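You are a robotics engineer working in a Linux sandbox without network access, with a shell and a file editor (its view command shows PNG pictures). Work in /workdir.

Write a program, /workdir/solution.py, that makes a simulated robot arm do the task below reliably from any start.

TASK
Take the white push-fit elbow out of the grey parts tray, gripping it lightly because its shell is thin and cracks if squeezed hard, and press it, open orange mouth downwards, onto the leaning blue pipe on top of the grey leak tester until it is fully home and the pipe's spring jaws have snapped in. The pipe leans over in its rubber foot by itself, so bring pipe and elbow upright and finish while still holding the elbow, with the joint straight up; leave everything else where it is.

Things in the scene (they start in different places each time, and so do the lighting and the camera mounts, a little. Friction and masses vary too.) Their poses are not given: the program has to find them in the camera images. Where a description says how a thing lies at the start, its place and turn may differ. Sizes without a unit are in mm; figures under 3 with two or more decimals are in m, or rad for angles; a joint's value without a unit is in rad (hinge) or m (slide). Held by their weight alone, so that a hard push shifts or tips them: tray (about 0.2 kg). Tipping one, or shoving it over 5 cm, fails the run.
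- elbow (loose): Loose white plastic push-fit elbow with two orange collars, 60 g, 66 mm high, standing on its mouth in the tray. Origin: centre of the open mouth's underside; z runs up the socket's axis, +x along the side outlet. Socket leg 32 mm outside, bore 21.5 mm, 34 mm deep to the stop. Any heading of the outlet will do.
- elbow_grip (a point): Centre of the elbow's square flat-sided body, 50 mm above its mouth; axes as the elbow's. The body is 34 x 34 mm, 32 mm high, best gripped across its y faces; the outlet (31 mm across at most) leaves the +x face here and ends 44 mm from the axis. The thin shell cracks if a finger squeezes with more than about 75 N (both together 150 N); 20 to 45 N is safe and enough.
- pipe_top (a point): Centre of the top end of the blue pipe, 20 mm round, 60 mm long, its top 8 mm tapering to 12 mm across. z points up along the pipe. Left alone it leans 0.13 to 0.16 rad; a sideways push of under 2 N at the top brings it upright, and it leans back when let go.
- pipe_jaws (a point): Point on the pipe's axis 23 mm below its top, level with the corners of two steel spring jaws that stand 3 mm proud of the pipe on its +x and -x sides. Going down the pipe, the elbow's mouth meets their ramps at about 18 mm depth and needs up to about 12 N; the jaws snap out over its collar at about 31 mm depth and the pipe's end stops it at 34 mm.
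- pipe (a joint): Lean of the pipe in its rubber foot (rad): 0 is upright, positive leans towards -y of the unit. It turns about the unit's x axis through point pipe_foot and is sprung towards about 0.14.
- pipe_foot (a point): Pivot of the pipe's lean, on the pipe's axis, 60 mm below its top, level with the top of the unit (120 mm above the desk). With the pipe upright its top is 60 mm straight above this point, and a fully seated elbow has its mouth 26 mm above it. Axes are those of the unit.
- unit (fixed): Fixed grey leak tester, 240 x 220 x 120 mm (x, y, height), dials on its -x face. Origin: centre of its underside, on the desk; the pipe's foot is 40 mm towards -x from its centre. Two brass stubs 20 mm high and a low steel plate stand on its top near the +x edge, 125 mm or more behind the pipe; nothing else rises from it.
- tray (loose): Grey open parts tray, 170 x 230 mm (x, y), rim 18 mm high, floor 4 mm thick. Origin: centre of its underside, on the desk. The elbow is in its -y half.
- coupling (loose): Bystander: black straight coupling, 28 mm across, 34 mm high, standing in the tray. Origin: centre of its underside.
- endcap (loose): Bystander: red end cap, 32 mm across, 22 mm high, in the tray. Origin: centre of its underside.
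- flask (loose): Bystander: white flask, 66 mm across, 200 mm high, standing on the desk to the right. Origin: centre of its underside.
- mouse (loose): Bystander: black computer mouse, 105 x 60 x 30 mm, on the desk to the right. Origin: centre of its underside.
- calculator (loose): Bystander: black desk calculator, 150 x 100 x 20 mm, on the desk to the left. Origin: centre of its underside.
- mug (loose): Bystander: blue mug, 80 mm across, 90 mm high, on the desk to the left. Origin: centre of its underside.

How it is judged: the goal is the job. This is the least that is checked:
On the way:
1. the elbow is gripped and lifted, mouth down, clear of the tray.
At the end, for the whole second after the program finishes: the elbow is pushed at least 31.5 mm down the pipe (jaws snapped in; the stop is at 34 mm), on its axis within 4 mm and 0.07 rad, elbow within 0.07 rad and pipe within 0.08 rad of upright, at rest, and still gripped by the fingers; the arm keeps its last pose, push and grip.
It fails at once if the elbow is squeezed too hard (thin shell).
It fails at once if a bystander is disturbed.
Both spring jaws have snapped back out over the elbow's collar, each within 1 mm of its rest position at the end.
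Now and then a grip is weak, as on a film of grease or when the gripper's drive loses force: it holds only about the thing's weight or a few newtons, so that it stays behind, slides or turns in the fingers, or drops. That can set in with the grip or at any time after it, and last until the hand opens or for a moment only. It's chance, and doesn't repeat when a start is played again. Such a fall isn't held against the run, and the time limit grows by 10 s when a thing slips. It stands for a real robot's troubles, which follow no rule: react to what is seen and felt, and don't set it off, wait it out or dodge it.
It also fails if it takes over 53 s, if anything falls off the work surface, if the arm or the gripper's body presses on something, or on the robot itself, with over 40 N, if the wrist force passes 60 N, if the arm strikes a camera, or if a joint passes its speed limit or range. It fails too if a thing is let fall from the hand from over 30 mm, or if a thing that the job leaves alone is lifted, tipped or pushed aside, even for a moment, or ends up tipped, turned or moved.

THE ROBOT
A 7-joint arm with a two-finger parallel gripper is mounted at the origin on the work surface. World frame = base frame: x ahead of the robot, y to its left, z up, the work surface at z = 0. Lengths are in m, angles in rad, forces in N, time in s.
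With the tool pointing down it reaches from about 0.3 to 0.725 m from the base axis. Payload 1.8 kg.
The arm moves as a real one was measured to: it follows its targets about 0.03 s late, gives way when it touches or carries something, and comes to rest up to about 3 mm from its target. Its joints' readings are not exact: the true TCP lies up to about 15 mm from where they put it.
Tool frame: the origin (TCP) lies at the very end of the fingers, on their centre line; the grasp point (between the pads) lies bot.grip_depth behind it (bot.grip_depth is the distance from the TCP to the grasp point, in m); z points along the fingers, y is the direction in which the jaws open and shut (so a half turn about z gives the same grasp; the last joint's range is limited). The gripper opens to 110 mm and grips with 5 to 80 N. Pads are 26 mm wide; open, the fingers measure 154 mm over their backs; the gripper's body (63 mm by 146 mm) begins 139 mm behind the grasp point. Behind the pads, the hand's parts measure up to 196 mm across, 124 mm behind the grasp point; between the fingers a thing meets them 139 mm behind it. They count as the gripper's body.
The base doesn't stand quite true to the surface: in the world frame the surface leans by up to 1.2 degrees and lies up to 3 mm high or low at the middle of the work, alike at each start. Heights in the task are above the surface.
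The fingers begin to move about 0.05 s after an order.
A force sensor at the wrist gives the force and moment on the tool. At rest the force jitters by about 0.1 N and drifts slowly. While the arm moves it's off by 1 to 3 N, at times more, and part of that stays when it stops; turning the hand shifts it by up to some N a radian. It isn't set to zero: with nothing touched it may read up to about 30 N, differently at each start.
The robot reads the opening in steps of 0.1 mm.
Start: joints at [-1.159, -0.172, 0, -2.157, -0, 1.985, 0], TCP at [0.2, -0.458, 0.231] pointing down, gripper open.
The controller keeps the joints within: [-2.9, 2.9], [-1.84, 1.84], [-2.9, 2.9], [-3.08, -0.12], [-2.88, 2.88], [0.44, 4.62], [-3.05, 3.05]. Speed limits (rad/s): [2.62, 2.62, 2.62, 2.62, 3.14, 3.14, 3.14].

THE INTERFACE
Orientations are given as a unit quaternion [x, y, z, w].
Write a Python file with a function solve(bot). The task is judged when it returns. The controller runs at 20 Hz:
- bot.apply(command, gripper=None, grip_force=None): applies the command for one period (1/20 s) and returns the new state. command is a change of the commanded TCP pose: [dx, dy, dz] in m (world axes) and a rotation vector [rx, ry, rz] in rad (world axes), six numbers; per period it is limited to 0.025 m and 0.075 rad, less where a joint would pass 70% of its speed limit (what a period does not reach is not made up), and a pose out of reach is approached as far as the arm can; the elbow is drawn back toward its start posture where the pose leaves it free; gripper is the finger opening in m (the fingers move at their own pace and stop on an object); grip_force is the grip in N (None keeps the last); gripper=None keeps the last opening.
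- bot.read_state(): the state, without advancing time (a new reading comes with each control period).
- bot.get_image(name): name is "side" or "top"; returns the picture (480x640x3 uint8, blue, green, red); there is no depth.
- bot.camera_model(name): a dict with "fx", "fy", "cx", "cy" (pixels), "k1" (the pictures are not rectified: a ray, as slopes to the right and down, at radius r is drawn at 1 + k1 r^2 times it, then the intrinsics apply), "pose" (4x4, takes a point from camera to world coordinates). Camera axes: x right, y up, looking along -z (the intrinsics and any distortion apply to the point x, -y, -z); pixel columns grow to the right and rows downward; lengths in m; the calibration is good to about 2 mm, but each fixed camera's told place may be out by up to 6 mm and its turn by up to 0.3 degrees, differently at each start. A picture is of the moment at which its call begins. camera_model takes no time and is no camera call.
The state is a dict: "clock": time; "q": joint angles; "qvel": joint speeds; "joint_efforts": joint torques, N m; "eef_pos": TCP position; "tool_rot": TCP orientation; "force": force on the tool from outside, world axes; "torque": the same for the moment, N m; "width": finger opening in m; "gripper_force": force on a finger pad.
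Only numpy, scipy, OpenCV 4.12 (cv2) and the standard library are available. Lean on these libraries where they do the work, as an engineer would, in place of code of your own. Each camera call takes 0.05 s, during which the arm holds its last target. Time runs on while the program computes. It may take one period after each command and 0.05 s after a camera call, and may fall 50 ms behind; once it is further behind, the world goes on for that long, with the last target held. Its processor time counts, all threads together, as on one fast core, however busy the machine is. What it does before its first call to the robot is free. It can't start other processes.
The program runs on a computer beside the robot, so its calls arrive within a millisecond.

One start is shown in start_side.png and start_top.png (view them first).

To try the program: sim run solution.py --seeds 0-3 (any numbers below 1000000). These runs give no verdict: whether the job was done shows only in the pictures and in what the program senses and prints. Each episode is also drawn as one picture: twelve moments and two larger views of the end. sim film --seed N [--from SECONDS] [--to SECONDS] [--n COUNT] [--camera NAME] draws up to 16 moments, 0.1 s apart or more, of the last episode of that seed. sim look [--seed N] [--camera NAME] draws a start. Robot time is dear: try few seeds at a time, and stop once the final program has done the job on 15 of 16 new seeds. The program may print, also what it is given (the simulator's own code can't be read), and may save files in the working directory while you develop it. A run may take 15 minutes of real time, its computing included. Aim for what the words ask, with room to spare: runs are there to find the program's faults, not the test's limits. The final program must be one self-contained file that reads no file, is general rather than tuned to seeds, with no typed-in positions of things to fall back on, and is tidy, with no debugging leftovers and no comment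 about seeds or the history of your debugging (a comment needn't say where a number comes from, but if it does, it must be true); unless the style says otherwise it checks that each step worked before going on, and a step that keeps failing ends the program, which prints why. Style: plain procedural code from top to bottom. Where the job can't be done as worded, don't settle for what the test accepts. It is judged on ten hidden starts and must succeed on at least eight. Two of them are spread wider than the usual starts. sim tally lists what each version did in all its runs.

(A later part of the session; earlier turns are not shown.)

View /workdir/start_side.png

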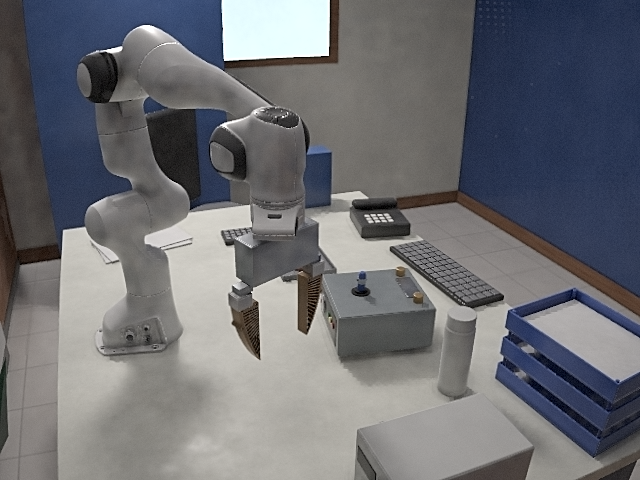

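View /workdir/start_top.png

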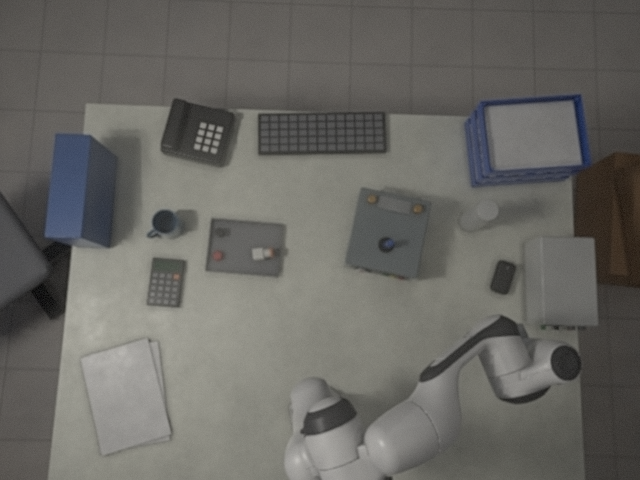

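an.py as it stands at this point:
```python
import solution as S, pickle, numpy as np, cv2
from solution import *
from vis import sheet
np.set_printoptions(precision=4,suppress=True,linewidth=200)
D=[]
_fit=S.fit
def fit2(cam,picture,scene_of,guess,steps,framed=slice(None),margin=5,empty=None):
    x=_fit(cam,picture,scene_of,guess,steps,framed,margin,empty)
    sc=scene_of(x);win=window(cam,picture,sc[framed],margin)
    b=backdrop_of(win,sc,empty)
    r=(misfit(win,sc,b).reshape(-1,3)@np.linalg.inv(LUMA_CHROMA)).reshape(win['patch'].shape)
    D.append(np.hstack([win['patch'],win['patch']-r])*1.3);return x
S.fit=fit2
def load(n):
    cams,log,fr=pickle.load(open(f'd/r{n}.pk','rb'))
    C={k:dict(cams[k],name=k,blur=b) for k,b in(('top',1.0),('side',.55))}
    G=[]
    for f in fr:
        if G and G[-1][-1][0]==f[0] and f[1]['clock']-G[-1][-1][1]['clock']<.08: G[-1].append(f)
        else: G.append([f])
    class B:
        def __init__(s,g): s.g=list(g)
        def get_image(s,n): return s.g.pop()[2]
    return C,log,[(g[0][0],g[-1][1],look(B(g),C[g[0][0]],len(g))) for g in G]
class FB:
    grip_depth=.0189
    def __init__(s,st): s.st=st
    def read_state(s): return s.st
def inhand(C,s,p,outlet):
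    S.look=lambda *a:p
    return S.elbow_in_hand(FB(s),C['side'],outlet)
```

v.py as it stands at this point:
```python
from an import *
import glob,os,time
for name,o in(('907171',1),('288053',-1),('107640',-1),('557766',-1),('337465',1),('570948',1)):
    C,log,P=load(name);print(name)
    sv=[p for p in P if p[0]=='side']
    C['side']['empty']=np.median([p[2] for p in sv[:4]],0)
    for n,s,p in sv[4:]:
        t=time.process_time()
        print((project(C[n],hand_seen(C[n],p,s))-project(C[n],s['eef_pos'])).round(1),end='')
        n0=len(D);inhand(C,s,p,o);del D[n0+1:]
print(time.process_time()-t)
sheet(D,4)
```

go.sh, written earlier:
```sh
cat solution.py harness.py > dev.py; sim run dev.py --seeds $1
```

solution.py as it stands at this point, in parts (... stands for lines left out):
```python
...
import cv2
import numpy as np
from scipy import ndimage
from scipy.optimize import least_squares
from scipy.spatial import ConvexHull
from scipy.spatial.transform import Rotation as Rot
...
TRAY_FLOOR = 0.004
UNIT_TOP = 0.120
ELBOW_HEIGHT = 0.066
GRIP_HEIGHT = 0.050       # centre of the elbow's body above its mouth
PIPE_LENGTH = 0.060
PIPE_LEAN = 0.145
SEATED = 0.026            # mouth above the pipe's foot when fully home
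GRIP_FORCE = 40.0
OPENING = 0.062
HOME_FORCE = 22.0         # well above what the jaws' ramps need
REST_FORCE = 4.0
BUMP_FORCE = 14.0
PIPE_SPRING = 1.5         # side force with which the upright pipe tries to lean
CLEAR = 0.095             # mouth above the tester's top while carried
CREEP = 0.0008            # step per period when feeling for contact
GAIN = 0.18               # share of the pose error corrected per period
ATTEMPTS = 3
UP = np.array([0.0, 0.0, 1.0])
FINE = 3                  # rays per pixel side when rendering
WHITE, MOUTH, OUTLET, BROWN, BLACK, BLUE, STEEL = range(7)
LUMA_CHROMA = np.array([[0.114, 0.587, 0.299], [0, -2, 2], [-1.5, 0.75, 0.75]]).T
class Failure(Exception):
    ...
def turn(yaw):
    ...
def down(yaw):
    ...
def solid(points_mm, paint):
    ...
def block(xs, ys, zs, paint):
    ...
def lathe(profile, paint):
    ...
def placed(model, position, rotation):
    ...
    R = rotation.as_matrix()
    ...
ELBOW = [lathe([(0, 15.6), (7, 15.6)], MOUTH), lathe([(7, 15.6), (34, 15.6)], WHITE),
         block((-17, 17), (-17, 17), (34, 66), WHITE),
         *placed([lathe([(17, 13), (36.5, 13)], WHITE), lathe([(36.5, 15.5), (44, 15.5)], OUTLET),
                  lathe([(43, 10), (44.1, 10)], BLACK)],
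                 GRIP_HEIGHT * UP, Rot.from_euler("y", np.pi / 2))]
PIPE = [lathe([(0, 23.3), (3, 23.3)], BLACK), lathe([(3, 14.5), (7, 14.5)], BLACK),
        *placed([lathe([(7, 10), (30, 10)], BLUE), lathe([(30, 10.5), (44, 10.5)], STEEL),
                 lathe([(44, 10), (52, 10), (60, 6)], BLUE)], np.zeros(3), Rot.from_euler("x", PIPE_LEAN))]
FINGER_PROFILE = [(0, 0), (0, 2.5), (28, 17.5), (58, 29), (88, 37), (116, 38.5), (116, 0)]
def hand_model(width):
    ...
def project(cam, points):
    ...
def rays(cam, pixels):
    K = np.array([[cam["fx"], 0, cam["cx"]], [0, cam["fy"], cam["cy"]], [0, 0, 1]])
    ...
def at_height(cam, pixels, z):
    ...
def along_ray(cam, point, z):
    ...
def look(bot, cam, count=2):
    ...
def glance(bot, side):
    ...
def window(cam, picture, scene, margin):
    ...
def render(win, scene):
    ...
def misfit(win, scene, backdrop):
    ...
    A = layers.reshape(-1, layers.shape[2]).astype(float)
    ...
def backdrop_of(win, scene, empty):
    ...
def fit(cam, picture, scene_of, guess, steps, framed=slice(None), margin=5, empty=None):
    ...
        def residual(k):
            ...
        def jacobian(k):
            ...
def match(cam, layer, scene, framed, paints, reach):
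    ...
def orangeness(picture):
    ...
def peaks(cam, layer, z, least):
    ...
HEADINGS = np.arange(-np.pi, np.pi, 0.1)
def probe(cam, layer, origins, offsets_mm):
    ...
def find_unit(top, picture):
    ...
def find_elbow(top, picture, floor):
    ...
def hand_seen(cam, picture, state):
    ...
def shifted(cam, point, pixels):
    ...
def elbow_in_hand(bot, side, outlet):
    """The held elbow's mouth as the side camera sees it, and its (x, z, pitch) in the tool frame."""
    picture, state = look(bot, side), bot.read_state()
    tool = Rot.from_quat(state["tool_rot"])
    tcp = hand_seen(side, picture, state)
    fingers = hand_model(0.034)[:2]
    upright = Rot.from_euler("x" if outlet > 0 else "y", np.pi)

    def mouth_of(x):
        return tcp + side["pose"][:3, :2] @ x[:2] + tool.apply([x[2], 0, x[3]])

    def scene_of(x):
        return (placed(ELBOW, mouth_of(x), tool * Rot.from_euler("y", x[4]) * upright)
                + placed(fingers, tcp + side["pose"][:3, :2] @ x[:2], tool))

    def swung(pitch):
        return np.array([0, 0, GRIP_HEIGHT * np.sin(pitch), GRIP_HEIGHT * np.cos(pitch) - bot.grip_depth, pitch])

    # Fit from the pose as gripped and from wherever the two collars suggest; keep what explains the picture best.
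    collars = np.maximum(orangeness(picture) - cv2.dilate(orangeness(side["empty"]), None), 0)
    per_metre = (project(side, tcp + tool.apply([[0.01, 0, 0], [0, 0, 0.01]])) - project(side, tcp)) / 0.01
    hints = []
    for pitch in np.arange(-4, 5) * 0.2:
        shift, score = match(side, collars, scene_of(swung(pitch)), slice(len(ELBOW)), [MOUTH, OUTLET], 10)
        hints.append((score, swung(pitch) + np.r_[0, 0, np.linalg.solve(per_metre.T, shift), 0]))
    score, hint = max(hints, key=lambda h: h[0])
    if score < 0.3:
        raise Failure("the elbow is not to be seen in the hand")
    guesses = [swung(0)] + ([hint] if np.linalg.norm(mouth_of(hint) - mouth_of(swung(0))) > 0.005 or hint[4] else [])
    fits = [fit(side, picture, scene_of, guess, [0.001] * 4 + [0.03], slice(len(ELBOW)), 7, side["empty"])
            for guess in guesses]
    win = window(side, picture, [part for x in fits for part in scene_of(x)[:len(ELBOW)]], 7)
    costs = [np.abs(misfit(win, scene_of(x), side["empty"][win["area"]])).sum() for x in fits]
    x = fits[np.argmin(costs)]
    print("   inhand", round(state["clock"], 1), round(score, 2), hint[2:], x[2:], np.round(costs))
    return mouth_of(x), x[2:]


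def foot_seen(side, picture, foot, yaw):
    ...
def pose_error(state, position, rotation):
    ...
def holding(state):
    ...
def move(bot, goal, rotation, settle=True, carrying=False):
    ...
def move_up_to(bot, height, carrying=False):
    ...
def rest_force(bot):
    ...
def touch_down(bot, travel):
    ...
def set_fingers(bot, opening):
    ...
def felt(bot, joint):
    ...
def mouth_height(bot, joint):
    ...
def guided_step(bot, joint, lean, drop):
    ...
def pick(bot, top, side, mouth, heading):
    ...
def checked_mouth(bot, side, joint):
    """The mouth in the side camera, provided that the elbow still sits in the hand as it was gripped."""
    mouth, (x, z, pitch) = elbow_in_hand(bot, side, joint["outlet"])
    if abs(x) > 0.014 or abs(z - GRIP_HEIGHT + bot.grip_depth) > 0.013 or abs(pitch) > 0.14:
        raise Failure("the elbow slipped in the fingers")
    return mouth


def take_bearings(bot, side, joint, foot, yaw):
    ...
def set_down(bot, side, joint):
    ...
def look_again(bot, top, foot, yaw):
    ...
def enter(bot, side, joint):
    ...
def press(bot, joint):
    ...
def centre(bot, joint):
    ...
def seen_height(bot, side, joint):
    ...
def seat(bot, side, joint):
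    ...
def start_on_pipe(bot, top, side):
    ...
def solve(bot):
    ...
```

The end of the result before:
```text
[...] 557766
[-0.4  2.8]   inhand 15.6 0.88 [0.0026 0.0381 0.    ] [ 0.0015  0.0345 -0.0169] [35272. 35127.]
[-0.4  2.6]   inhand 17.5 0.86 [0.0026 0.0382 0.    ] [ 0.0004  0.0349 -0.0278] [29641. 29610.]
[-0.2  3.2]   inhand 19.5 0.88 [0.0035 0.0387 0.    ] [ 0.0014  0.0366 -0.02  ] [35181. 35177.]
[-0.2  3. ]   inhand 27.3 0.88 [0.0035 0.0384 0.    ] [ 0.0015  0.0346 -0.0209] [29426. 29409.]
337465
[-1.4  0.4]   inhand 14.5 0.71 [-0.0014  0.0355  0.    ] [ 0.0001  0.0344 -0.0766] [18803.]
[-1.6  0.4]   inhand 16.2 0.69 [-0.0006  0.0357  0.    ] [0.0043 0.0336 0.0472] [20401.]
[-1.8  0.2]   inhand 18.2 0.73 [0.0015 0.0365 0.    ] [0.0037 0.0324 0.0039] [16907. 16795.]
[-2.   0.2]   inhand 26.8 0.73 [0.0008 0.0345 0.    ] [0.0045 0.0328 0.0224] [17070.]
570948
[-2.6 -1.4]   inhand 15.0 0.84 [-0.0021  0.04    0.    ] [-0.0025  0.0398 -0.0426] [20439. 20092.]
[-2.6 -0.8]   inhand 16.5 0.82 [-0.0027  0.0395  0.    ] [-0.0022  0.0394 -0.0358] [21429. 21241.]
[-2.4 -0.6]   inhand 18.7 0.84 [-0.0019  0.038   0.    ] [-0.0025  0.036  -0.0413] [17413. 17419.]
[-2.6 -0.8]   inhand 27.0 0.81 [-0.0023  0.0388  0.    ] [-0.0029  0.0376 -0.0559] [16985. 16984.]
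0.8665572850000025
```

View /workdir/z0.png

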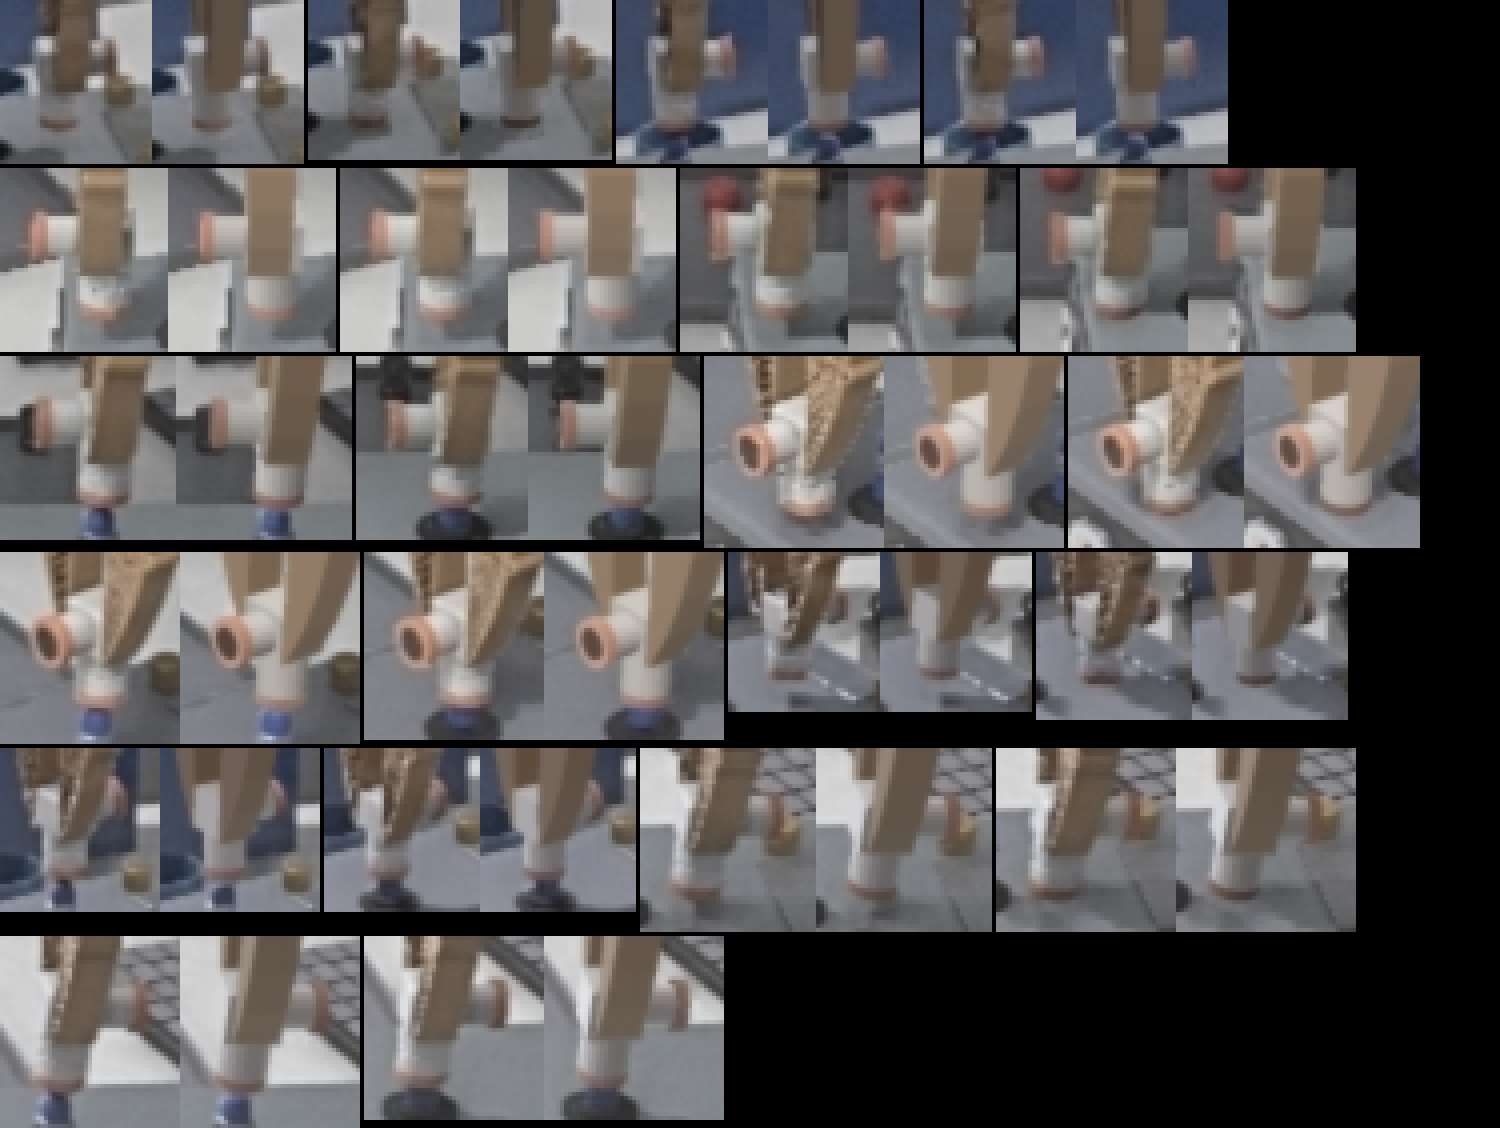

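```bash
cd /workdir; python3 - <<'E'
s=open('solution.py').read()
s=s.replace("mouth_of(swung(0))) > 0.005 or","mouth_of(swung(0))) > 0.008 or").replace("bot.grip_depth) > 0.013","bot.grip_depth) > 0.016")
open('solution.py','w').write(s)
E
sh go.sh 7,11,12,13,14,15,16,17 | grep -v drawn | cut -c1-150
```

```text
seed 7: ran (28.57 s, 0.97 s of it while the program computed)
  peaks (forces smoothed over 0.04 s; joint_speed as a share of its limit): {'wrist_N': 21.67, 'joint_speed': 0.59}
  printed:
    LOG d/r907171.pk
       [0.4763 0.2492 0.12  ] -0.22 [ 0.6741 -0.2154  0.004 ] -1.13
       pick [0.0058 0.0058 0.    ] [ 0.6802 -0.2094  0.0828] 4.2
       inhand 14.6 0.72 [-0.0013  0.0316  0.    ] [0.0019 0.0317 0.0108] [16162.]
       inhand 16.5 0.75 [-0.0025  0.0315  0.    ] [ 0.0003  0.0349 -0.0412] [17678.]
       inhand 18.6 0.81 [-0.0019  0.0329  0.    ] [ 0.0024  0.0318 -0.0141] [18606.]
       above -0.0019163969709567615
       enter 0 0.047491918510734143 [-0.1112  0.313   0.1632]
       press True 0.023815017082194245 [-3.8489 -1.2242 22.6766]
       ends [ 0.0059 -0.0027]
       press True 0.023846452631321846 [-3.1814 -3.0008 22.1272]
       inhand 27.0 0.81 [-0.0013  0.0323  0.    ] [ 0.0024  0.0316 -0.002 ] [15482.]
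       final [0.4752 0.2582 0.1815] 0.027112609788674608 [-0.3007 -1.1343  4.8975] 39.99974459409714
       ERR along 1.8 across -0.3 z 24.5 outlet 1
    Done: the elbow is home on the pipe and held upright.
seed 11: ran (29.82 s, 1.68 s of it while the program computed)
  peaks (forces smoothed over 0.04 s; joint_speed as a share of its limit): {'wrist_N': 22.38, 'joint_speed': 0.69}
  printed:
    LOG d/r288053.pk
       [ 0.4646 -0.1953  0.12  ] -0.37 [0.4934 0.208  0.004 ] 1.74
       pick [ 0.0088  0.0018 -0.    ] [0.5027 0.2095 0.0673] 5.2
       inhand 16.0 0.88 [-0.0028  0.0344  0.    ] [-0.0019  0.0313  0.0094] [24486.]
       inhand 18.0 0.86 [-0.0029  0.0345  0.    ] [-0.0043  0.0314 -0.035 ] [22445.]
       inhand 20.2 0.89 [-0.0032  0.0343  0.    ] [-0.0016  0.0316 -0.0061] [23931.]
       above -0.0032840107339449135
       enter 0 0.04787614658676609 [-0.205   0.0577  0.1931]
       press True 0.026585481049526183 [-4.6426 -3.5785 23.3857]
       ends [ 0.0022 -0.0066]
       press True 0.026591787616252804 [-2.9584 -1.1249 22.2229]
       inhand 28.1 0.92 [-0.0028  0.035   0.    ] [-0.0015  0.0317  0.0024] [23184.]
       final [ 0.4778 -0.1916  0.1854] 0.02540008353305942 [ 0.3472 -1.0006  4.7538] 39.94246661954094
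       ERR along -2.0 across 0.3 z 27.2 outlet -1
    Done: the elbow is home on the pipe and held upright.
seed 12: ran (30.25 s, 1.5 s of it while the program computed)
  peaks (forces smoothed over 0.04 s; joint_speed as a share of its limit): {'wrist_N': 22.62, 'joint_speed': 0.58}
  printed:
    LOG d/r387735.pk
       [0.4838 0.2119 0.12  ] -0.26 [ 0.4875 -0.1697  0.004 ] 0.4
       pick [ 0.0029 -0.     -0.    ] [ 0.4906 -0.1701  0.0782] 5.1
       inhand 15.6 0.75 [-0.0025  0.0342  0.    ] [ 0.0021  0.0317 -0.0265] [19067.]
       inhand 17.5 0.75 [-0.0019  0.0342  0.    ] [ 0.0014  0.0317 -0.0359] [18809.]
       inhand 19.9 0.84 [-0.0001  0.0343  0.    ] [ 0.0022  0.0324 -0.0124] [23634.]
       above -0.002096582708818255
       enter 0 0.047547331817654664 [-0.1     0.3827  0.4152]
       press True 0.023507492475720537 [-3.4082 -1.0163 23.2709]
       ends [ 0.0086 -0.0001]
       press True 0.023550963604091035 [-3.824  -2.5606 23.7536]
       inhand 28.7 0.8 [-0.0001  0.0343  0.    ] [ 0.0018  0.0313 -0.0247] [20903.]
       final [0.4803 0.2153 0.1819] 0.02741262188240852 [-0.1477 -0.9001  4.2151] 39.979732238562065
       ERR along 3.8 across -0.4 z 24.2 outlet 1
    Done: the elbow is home on the pipe and held upright.
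seed 13: ran (29.53 s, 1.43 s of it while the program computed)
  peaks (forces smoothed over 0.04 s; joint_speed as a share of its limit): {'wrist_N': 22.18, 'joint_speed': 0.57}
  printed:
    LOG d/r576941.pk
       [0.4628 0.258  0.12  ] -0.19 [ 0.5588 -0.1757  0.004 ] 0.88
       pick [-0.0006  0.0012  0.    ] [ 0.5583 -0.1746  0.0796] 5.2
       inhand 15.6 0.78 [-0.0013  0.033   0.    ] [ 0.0005  0.0328 -0.0032] [13662.]
       inhand 17.5 0.76 [-0.0032  0.0328  0.    ] [0.0006 0.0347 0.0079] [16937.]
       inhand 19.8 0.85 [-0.0019  0.0348  0.    ] [-0.0002  0.0325 -0.0255] [21777.]
       above 0.00022341757069790262
       enter 0 0.04739350147573543 [ 0.0069 -0.0075  0.0343]
       press True 0.023572747173432856 [-5.1178 -2.4225 22.7277]
       ends [ 0.0042 -0.004 ]
       press True 0.023609559654014817 [-3.8287 -2.5766 22.0572]
       inhand 28.0 0.84 [-0.0025  0.0335  0.    ] [ 0.0007  0.0325 -0.0097] [17099.]
       final [0.4569 0.2627 0.1811] 0.026321761565227864 [-1.3583 -1.0263  5.0285] 39.99828776344657
       ERR along 0.2 across -0.0 z 24.2 outlet 1
    Done: the elbow is home on the pipe and held upright.
seed 14: ran (30.47 s, 1.47 s of it while the program computed)
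  peaks (forces smoothed over 0.04 s; joint_speed as a share of its limit): {'wrist_N': 22.12, 'joint_speed': 0.51}
  printed:
    LOG d/r477749.pk
       [0.5051 0.2134 0.12  ] 0.3 [ 0.4928 -0.3221  0.004 ] 0.34
       pick [ 0.0064 -0.0012 -0.    ] [ 0.4988 -0.3238  0.0807] 4.9
       inhand 16.1 0.81 [-0.0024  0.0345  0.    ] [0.0044 0.0363 0.0172] [20710.]
       inhand 18.2 0.8 [-0.0024  0.0345  0.    ] [0.0043 0.0368 0.0257] [20896.]
       inhand 20.5 0.8 [0.0007 0.0377 0.    ] [ 0.0025  0.034  -0.0143] [23017.]
       above 0.0005341725995247671
       enter 0 0.047295753907238336 [0.4198 0.0767 0.6637]
       press True 0.02391337488446038 [-2.5811 -0.5092 22.747 ]
       ends [ 0.0048 -0.0035]
       press True 0.023887317515318918 [-2.9051 -1.0508 23.4348]
       inhand 28.9 0.76 [-0.0008  0.0348  0.    ] [0.0045 0.034  0.0263] [23588.]
       final [0.5047 0.2143 0.1822] 0.026729303047311345 [ 1.7603 -1.2594  4.4609] 39.86785964146958
       ERR along 0.8 across -0.4 z 24.5 outlet 1
    Done: the elbow is home on the pipe and held upright.
seed 15: ran (29.68 s, 1.28 s of it while the program computed)
  peaks (forces smoothed over 0.04 s; joint_speed as a share of its limit): {'wrist_N': 21.54, 'joint_speed': 0.7}
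  printed:
    LOG d/r359641.pk
       [ 0.5158 -0.1716  0.12  ] -0.36 [0.4972 0.2358 0.004 ] -1.5
       pick [-0.0011 -0.0018  0.    ] [0.4964 0.2339 0.0669] 5.5
       inhand 16.0 0.82 [-0.0029  0.0328  0.    ] [-0.0001  0.0328 -0.0364] [27776.]
       inhand 17.8 0.85 [-0.0034  0.0334  0.    ] [ 0.0017  0.0332 -0.0015] [25425.]
       inhand 19.9 0.83 [-0.0013  0.0333  0.    ] [ 0.0008  0.0304 -0.0137] [25924.]
       above 0.0005251279525760967
       enter 0 0.04796928393665281 [-0.0843 -0.093   0.1131]
       press True 0.02377978796131089 [-3.7888 -1.5572 22.6107]
       ends [ 0.004  -0.0047]
       press True 0.023785865634189884 [-2.9655 -1.3755 22.2023]
       inhand 28.1 0.84 [-0.0014  0.0333  0.    ] [ 0.0013  0.0328 -0.0104] [24318.]
       final [ 0.521  -0.1715  0.1864] 0.02570210604354023 [ 0.763  -1.1539  4.7108] 39.997591239893495
       ERR along -0.3 across 0.1 z 24.5 outlet 1
    Done: the elbow is home on the pipe and held upright.
seed 16: ran (29.05 s, 1.15 s of it while the program computed)
  peaks (forces smoothed over 0.04 s; joint_speed as a share of its limit): {'wrist_N': 22.31, 'joint_speed': 0.57}
  printed:
    LOG d/r099820.pk
       [0.5024 0.1811 0.12  ] -0.12 [ 0.4549 -0.1862  0.004 ] -2.67
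       pick [0.0048 0.0083 0.    ] [ 0.4598 -0.1782  0.0777] 5.0
       inhand 15.2 0.83 [0.0029 0.0347 0.    ] [ 0.0042  0.0327 -0.013 ] [29735.]
       inhand 17.1 0.84 [0.0029 0.0354 0.    ] [0.0049 0.0332 0.0002] [25415.]
       inhand 19.2 0.86 [0.0048 0.0354 0.    ] [0.0056 0.0321 0.0052] [44866.]
       above -0.0007061445969615167
       enter 0 0.04772655666605713 [-0.4482  0.3298  0.3451]
       press True 0.02621328614013202 [-6.217  -1.6836 23.2436]
       ends [ 0.0042 -0.004 ]
       press True 0.026293406255869317 [-5.3633 -2.1361 22.0995]
       inhand 27.5 0.86 [0.0036 0.0348 0.    ] [ 0.0041  0.0323 -0.0116] [34308.]
       final [0.5017 0.1954 0.1826] 0.027498815602315332 [-2.0676 -1.1038  4.8348] 39.99556045204628
       ERR along 0.3 across -0.0 z 26.9 outlet -1
    Done: the elbow is home on the pipe and held upright.
seed 17: ran (30.16 s, 1.51 s of it while the program computed)
  peaks (forces smoothed over 0.04 s; joint_speed as a share of its limit): {'wrist_N': 21.82, 'joint_speed': 0.3}
  printed:
    LOG d/r593952.pk
       [ 0.5195 -0.2181  0.12  ] -0.11 [0.4261 0.2483 0.004 ] -2.76
       pick [ 0.0069 -0.0042 -0.    ] [0.4331 0.2444 0.0733] 5.2
       inhand 16.4 0.88 [0.0032 0.0354 0.    ] [ 0.0043  0.0387 -0.0072] [27771.]
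       inhand 18.2 0.89 [0.0032 0.0355 0.    ] [ 0.0043  0.0376 -0.0137] [29124.]
       inhand 20.7 0.9 [0.0034 0.0369 0.    ] [ 0.0042  0.0374 -0.0031] [28812.]
       above -0.0012986149409971585
       enter 0 0.04742442593767732 [-0.9566 -0.1537  0.3363]
       press True 0.026305449822164068 [-5.5653 -1.5926 22.7719]
       ends [ 0.0025 -0.0053]
       press True 0.026282975192173125 [-5.5352 -0.9423 22.4549]
       inhand 28.6 0.9 [0.0029 0.0376 0.    ] [ 0.0037  0.0393 -0.0089] [26719.]
       final [ 0.5273 -0.2205  0.187 ] 0.026009805101555164 [-1.7529 -1.1934  4.6584] 40.0001868918405
       ERR along -1.0 across 0.4 z 27.0 outlet -1
    Done: the elbow is home on the pipe and held upright.
8 run
```

```bash
cd /workdir; cat > v.py <<'E'
from an import *
import glob
L=[]
for f in sorted(glob.glob('d/r*.pk')):
    name=f[3:9];C,log,P=load(name)
    g=np.array([[s['clock'],s['width'],s['gripper_force']] for s in log]);i=np.nonzero(g[:,2]>30)[0]
    if len(i)==0: continue
    print(name,g[i[0]:i[-1],2].min().round(1),g[i[0]:i[-1],1].min(),g[i[0]:i[-1],1].max())
    n,s,p=[q for q in P if q[0]=='top'][1];c=C['top'];R=Rot.from_quat(s['tool_rot'])
    t=hand_seen(c,p,s);h=placed(hand_model(s['width']),t,R);w=window(c,p,h[:2],8);r=render(w,h)[...,0]
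    big=cv2.resize(w['patch']*1.5,None,fx=6,fy=6,interpolation=cv2.INTER_CUBIC);m=cv2.resize(r,None,fx=6,fy=6,interpolation=cv2.INTER_CUBIC)>.5
    cv2.drawContours(big,cv2.findContours(np.uint8(m),0,1)[0],-1,(0,255,0));L.append(big)
sheet(L,1)
E
python3 v.py
```

View /workdir/z0.png

```text
054039 40.0 0.031941 0.032175
099820 40.0 0.031941 0.032175
107640 40.0 0.031941 0.032057999999999996
192784 40.0 0.032057999999999996 0.032175
288053 39.9 0.032057999999999996 0.032057999999999996
321028 39.4 0.032526 0.032526
337465 39.9 0.032175 0.032292
359641 40.0 0.031941 0.032057999999999996
361926 40.0 0.031941 0.032175
387735 40.0 0.032057999999999996 0.032175
477749 39.9 0.032175 0.032292
503422 40.0 0.032057999999999996 0.032175
529116 40.0 0.031941 0.032057999999999996
557766 39.7 0.032292 0.032409
570948 5.1 0.031824 0.033696
576941 40.0 0.032057999999999996 0.032292
593952 40.0 0.031941 0.032057999999999996
907171 40.0 0.031941 0.032057999999999996
```

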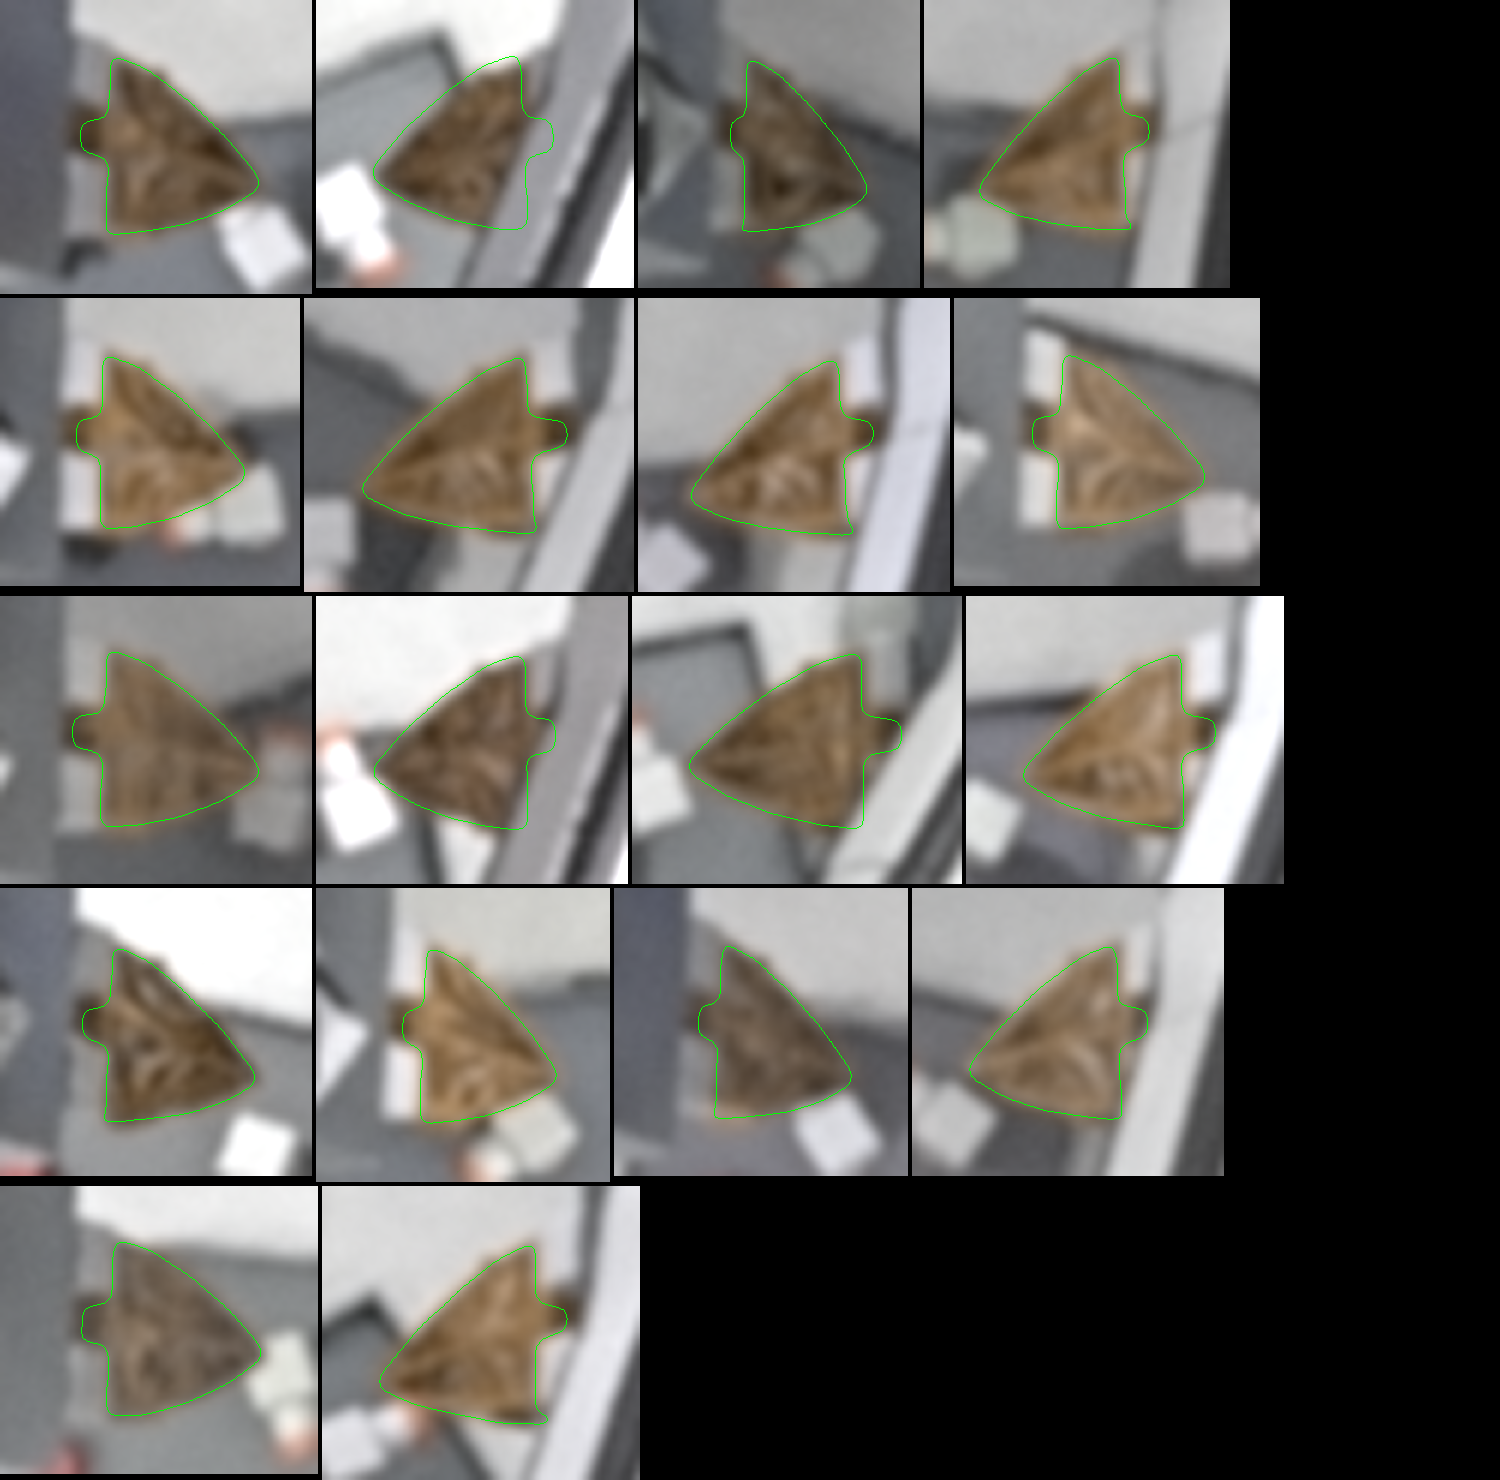

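```bash
cd /workdir; cat > v.py <<'E'
from an import *
C,log,P=load('570948')
i=[k for k,s in enumerate(log) if s['gripper_force']>30][0]
for k,s in enumerate(log[i-4:]):
    if k<6 or s['gripper_force']<39.5: print(round(s['clock'],2),s['width'],round(s['gripper_force'],1),s['eef_pos'])
C,log,P=load('593952')
for s in log[::3]:
    if 16<s['clock']: print(round(s['clock'],2),s['eef_pos'],(s['force']-log[300]['force']).round(1),np.abs(s['qvel']).max().round(3))
E
python3 v.py
```

```text
9.93 0.062009999999999996 0.0 [0.6168 0.1595 0.0428]
10.03 0.062009999999999996 0.0 [0.6166 0.1594 0.0428]
10.07 0.052884 0.0 [0.6166 0.1593 0.0428]
10.12 0.036036 0.0 [0.6166 0.1593 0.0428]
10.18 0.032057999999999996 40.0 [0.6166 0.1593 0.0428]
10.22 0.032057999999999996 40.0 [0.6166 0.1593 0.0428]
11.38 0.032643 22.1 [0.6154 0.159  0.2406]
11.43 0.033696 5.1 [0.6157 0.1591 0.2407]
16.15 [ 0.4691 -0.2162  0.1786] [-0.3 -0.3  1.2] 0.088
16.3 [ 0.4686 -0.2161  0.1781] [-0.3 -0.3  0.9] 0.082
16.91 [ 0.4686 -0.216   0.1778] [-0.2 -0.1  1.1] 0.086
17.06 [ 0.4685 -0.216   0.1774] [-0.5 -0.1  1.5] 0.074
17.21 [ 0.4685 -0.216   0.1742] [-0.5  0.2  0.7] 0.07
17.36 [ 0.4687 -0.216   0.1717] [-0.2 -0.   0.8] 0.066
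17.51 [ 0.4685 -0.216   0.1697] [-0.2  0.1  1. ] 0.063
17.66 [ 0.4686 -0.216   0.1671] [-0.5  0.3  0.8] 0.059
17.81 [ 0.4686 -0.216   0.1647] [ 0.1 -0.1  1.1] 0.056
17.96 [ 0.4685 -0.2161  0.1624] [-0.5  0.2  0.9] 0.053
18.11 [ 0.4686 -0.216   0.16  ] [-2.3  0.9  9.4] 0.052
18.73 [ 0.469  -0.2162  0.1602] [-0.6  0.1  0.8] 0.052
18.88 [ 0.4706 -0.2169  0.1685] [-0.  -0.1 -1.5] 0.304
19.02 [ 0.4704 -0.2161  0.1943] [-0.4  0.1  0.8] 0.471
19.18 [ 0.4692 -0.2154  0.2174] [-0.2 -0.4  2.1] 0.307
19.32 [ 0.4696 -0.2155  0.2277] [-0.3  0.   1.6] 0.105
19.48 [ 0.4693 -0.2157  0.2292] [-0.6 -0.1  0.8] 0.037
19.62 [ 0.4706 -0.2159  0.2293] [-1.2  0.1  0.9] 0.114
19.77 [ 0.4853 -0.2199  0.2292] [-1.   0.3  0.9] 0.465
19.93 [ 0.5077 -0.2245  0.2266] [ 0.  -0.3 -0. ] 0.507
20.07 [ 0.5231 -0.228   0.227 ] [ 0.5 -0.3  0.5] 0.274
20.23 [ 0.5267 -0.2286  0.2285] [-0.4 -0.   1.2] 0.026
20.38 [ 0.5265 -0.2285  0.2285] [-0.4 -0.3  1. ] 0.025
20.52 [ 0.5268 -0.228   0.2285] [-0.5 -0.1  0.8] 0.023
21.0 [ 0.5267 -0.228   0.2284] [-0.3 -0.1  0.9] 0.018
21.15 [ 0.5267 -0.228   0.2284] [-0.2 -0.4  1.2] 0.02
21.3 [ 0.5265 -0.2277  0.2263] [-0.5 -0.4  0.9] 0.066
21.45 [ 0.5266 -0.2276  0.2232] [-0.2 -0.   0.9] 0.045
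21.6 [ 0.5266 -0.2276  0.2212] [-0.2 -0.2  1. ] 0.036
21.75 [ 0.5266 -0.2275  0.2188] [-0.7 -0.1  1. ] 0.043
21.9 [ 0.5267 -0.2275  0.2163] [-0.4  0.1  1. ] 0.039
22.05 [ 0.5266 -0.2275  0.214 ] [-0.6 -0.   1.2] 0.037
22.2 [ 0.5262 -0.2274  0.2116] [-0.8  0.1  1.2] 0.041
22.35 [ 0.5262 -0.2274  0.2091] [-1.2 -0.1  1.4] 0.04
22.5 [ 0.5263 -0.2274  0.2068] [-1.2 -0.1  1.4] 0.026
22.65 [ 0.5266 -0.2268  0.2065] [-1.7 -0.2  1.6] 0.019
22.8 [ 0.527  -0.2246  0.2061] [-2.4 -0.6  1.7] 0.04
22.95 [ 0.5272 -0.2219  0.2062] [-2.2 -0.9  0.8] 0.029
23.1 [ 0.5271 -0.2212  0.2051] [-2.2 -1.1  1.8] 0.053
23.25 [ 0.5271 -0.2203  0.2025] [-2.1 -1.2  2.4] 0.033
23.4 [ 0.5269 -0.2201  0.2016] [-2.5 -1.3  4.5] 0.01
23.55 [ 0.5271 -0.2199  0.2008] [-2.9 -1.4  6.5] 0.031
23.7 [ 0.5273 -0.2198  0.1998] [-2.9 -1.6  8.8] 0.011
23.85 [ 0.5274 -0.2199  0.1981] [-3.3 -1.8 10.3] 0.026
24.0 [ 0.5276 -0.2196  0.1912] [-2.1 -1.6  2.8] 0.085
24.15 [ 0.5276 -0.22    0.1874] [-2.7 -1.3  0.9] 0.01
24.3 [ 0.5276 -0.2198  0.1872] [-3.1 -1.5  6. ] 0.014
24.45 [ 0.5275 -0.2198  0.187 ] [-3.8 -1.6  9.7] 0.023
24.6 [ 0.5275 -0.2198  0.1868] [-4.4 -1.3 13.8] 0.005
24.75 [ 0.5275 -0.2198  0.1865] [-5.3 -1.  19.8] 0.01
24.9 [ 0.5275 -0.2199  0.1864] [-5.5 -1.1 21.2] 0.004
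25.05 [ 0.5275 -0.2198  0.1867] [-4.5 -1.8 14.6] 0.009
25.2 [ 0.5275 -0.2195  0.1869] [-2.5 -2.2  7.2] 0.008
25.35 [ 0.5274 -0.2195  0.1871] [-1.9 -2.3  5.1] 0.017
25.5 [ 0.5276 -0.2188  0.1871] [-2.9 -4.3  6.2] 0.015
25.65 [ 0.5278 -0.2179  0.1871] [-3.7 -4.9  6.5] 0.03
25.8 [ 0.5279 -0.217   0.1872] [-3.9 -5.1  5.9] 0.005
25.95 [ 0.5277 -0.2174  0.1872] [-2.4 -3.4  5.1] 0.005
26.1 [ 0.5275 -0.2179  0.1872] [-1.2 -2.4  4.2] 0.032
26.25 [ 0.5275 -0.2192  0.1872] [-1.7 -1.2  5. ] 0.028
26.4 [ 0.5273 -0.2212  0.1871] [-2.1 -0.7  5.2] 0.029
26.55 [ 0.5272 -0.2223  0.1872] [-1.9  0.7  5.4] 0.027
26.7 [ 0.527  -0.2237  0.1872] [-1.8  1.5  5.9] 0.027
26.85 [ 0.5269 -0.2245  0.1872] [-1.7  2.9  6. ] 0.024
27.0 [ 0.5269 -0.2247  0.1872] [-1.9  2.3  5.8] 0.002
27.15 [ 0.527  -0.2243  0.1872] [-2.9  0.4  6.2] 0.007
27.3 [ 0.5271 -0.2237  0.1872] [-3.7 -0.9  6.5] 0.034
27.45 [ 0.5273 -0.2217  0.1872] [-3.3 -1.4  6.1] 0.029
27.6 [ 0.5274 -0.2205  0.1871] [-3.4 -1.1  8.7] 0.028
27.75 [ 0.5273 -0.2207  0.1869] [-3.9 -0.9 12.2] 0.036
27.9 [ 0.5273 -0.2208  0.1866] [-4.7 -0.5 17.6] 0.013
28.05 [ 0.5273 -0.221   0.1863] [-5.9 -0.4 23.4] 0.013
28.2 [ 0.5274 -0.2209  0.1866] [-5.1 -0.5 16.9] 0.002
28.35 [ 0.5273 -0.2207  0.1869] [-3.2 -0.9  9. ] 0.012
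28.5 [ 0.5273 -0.2205  0.187 ] [-2.  -1.2  5.5] 0.004
```

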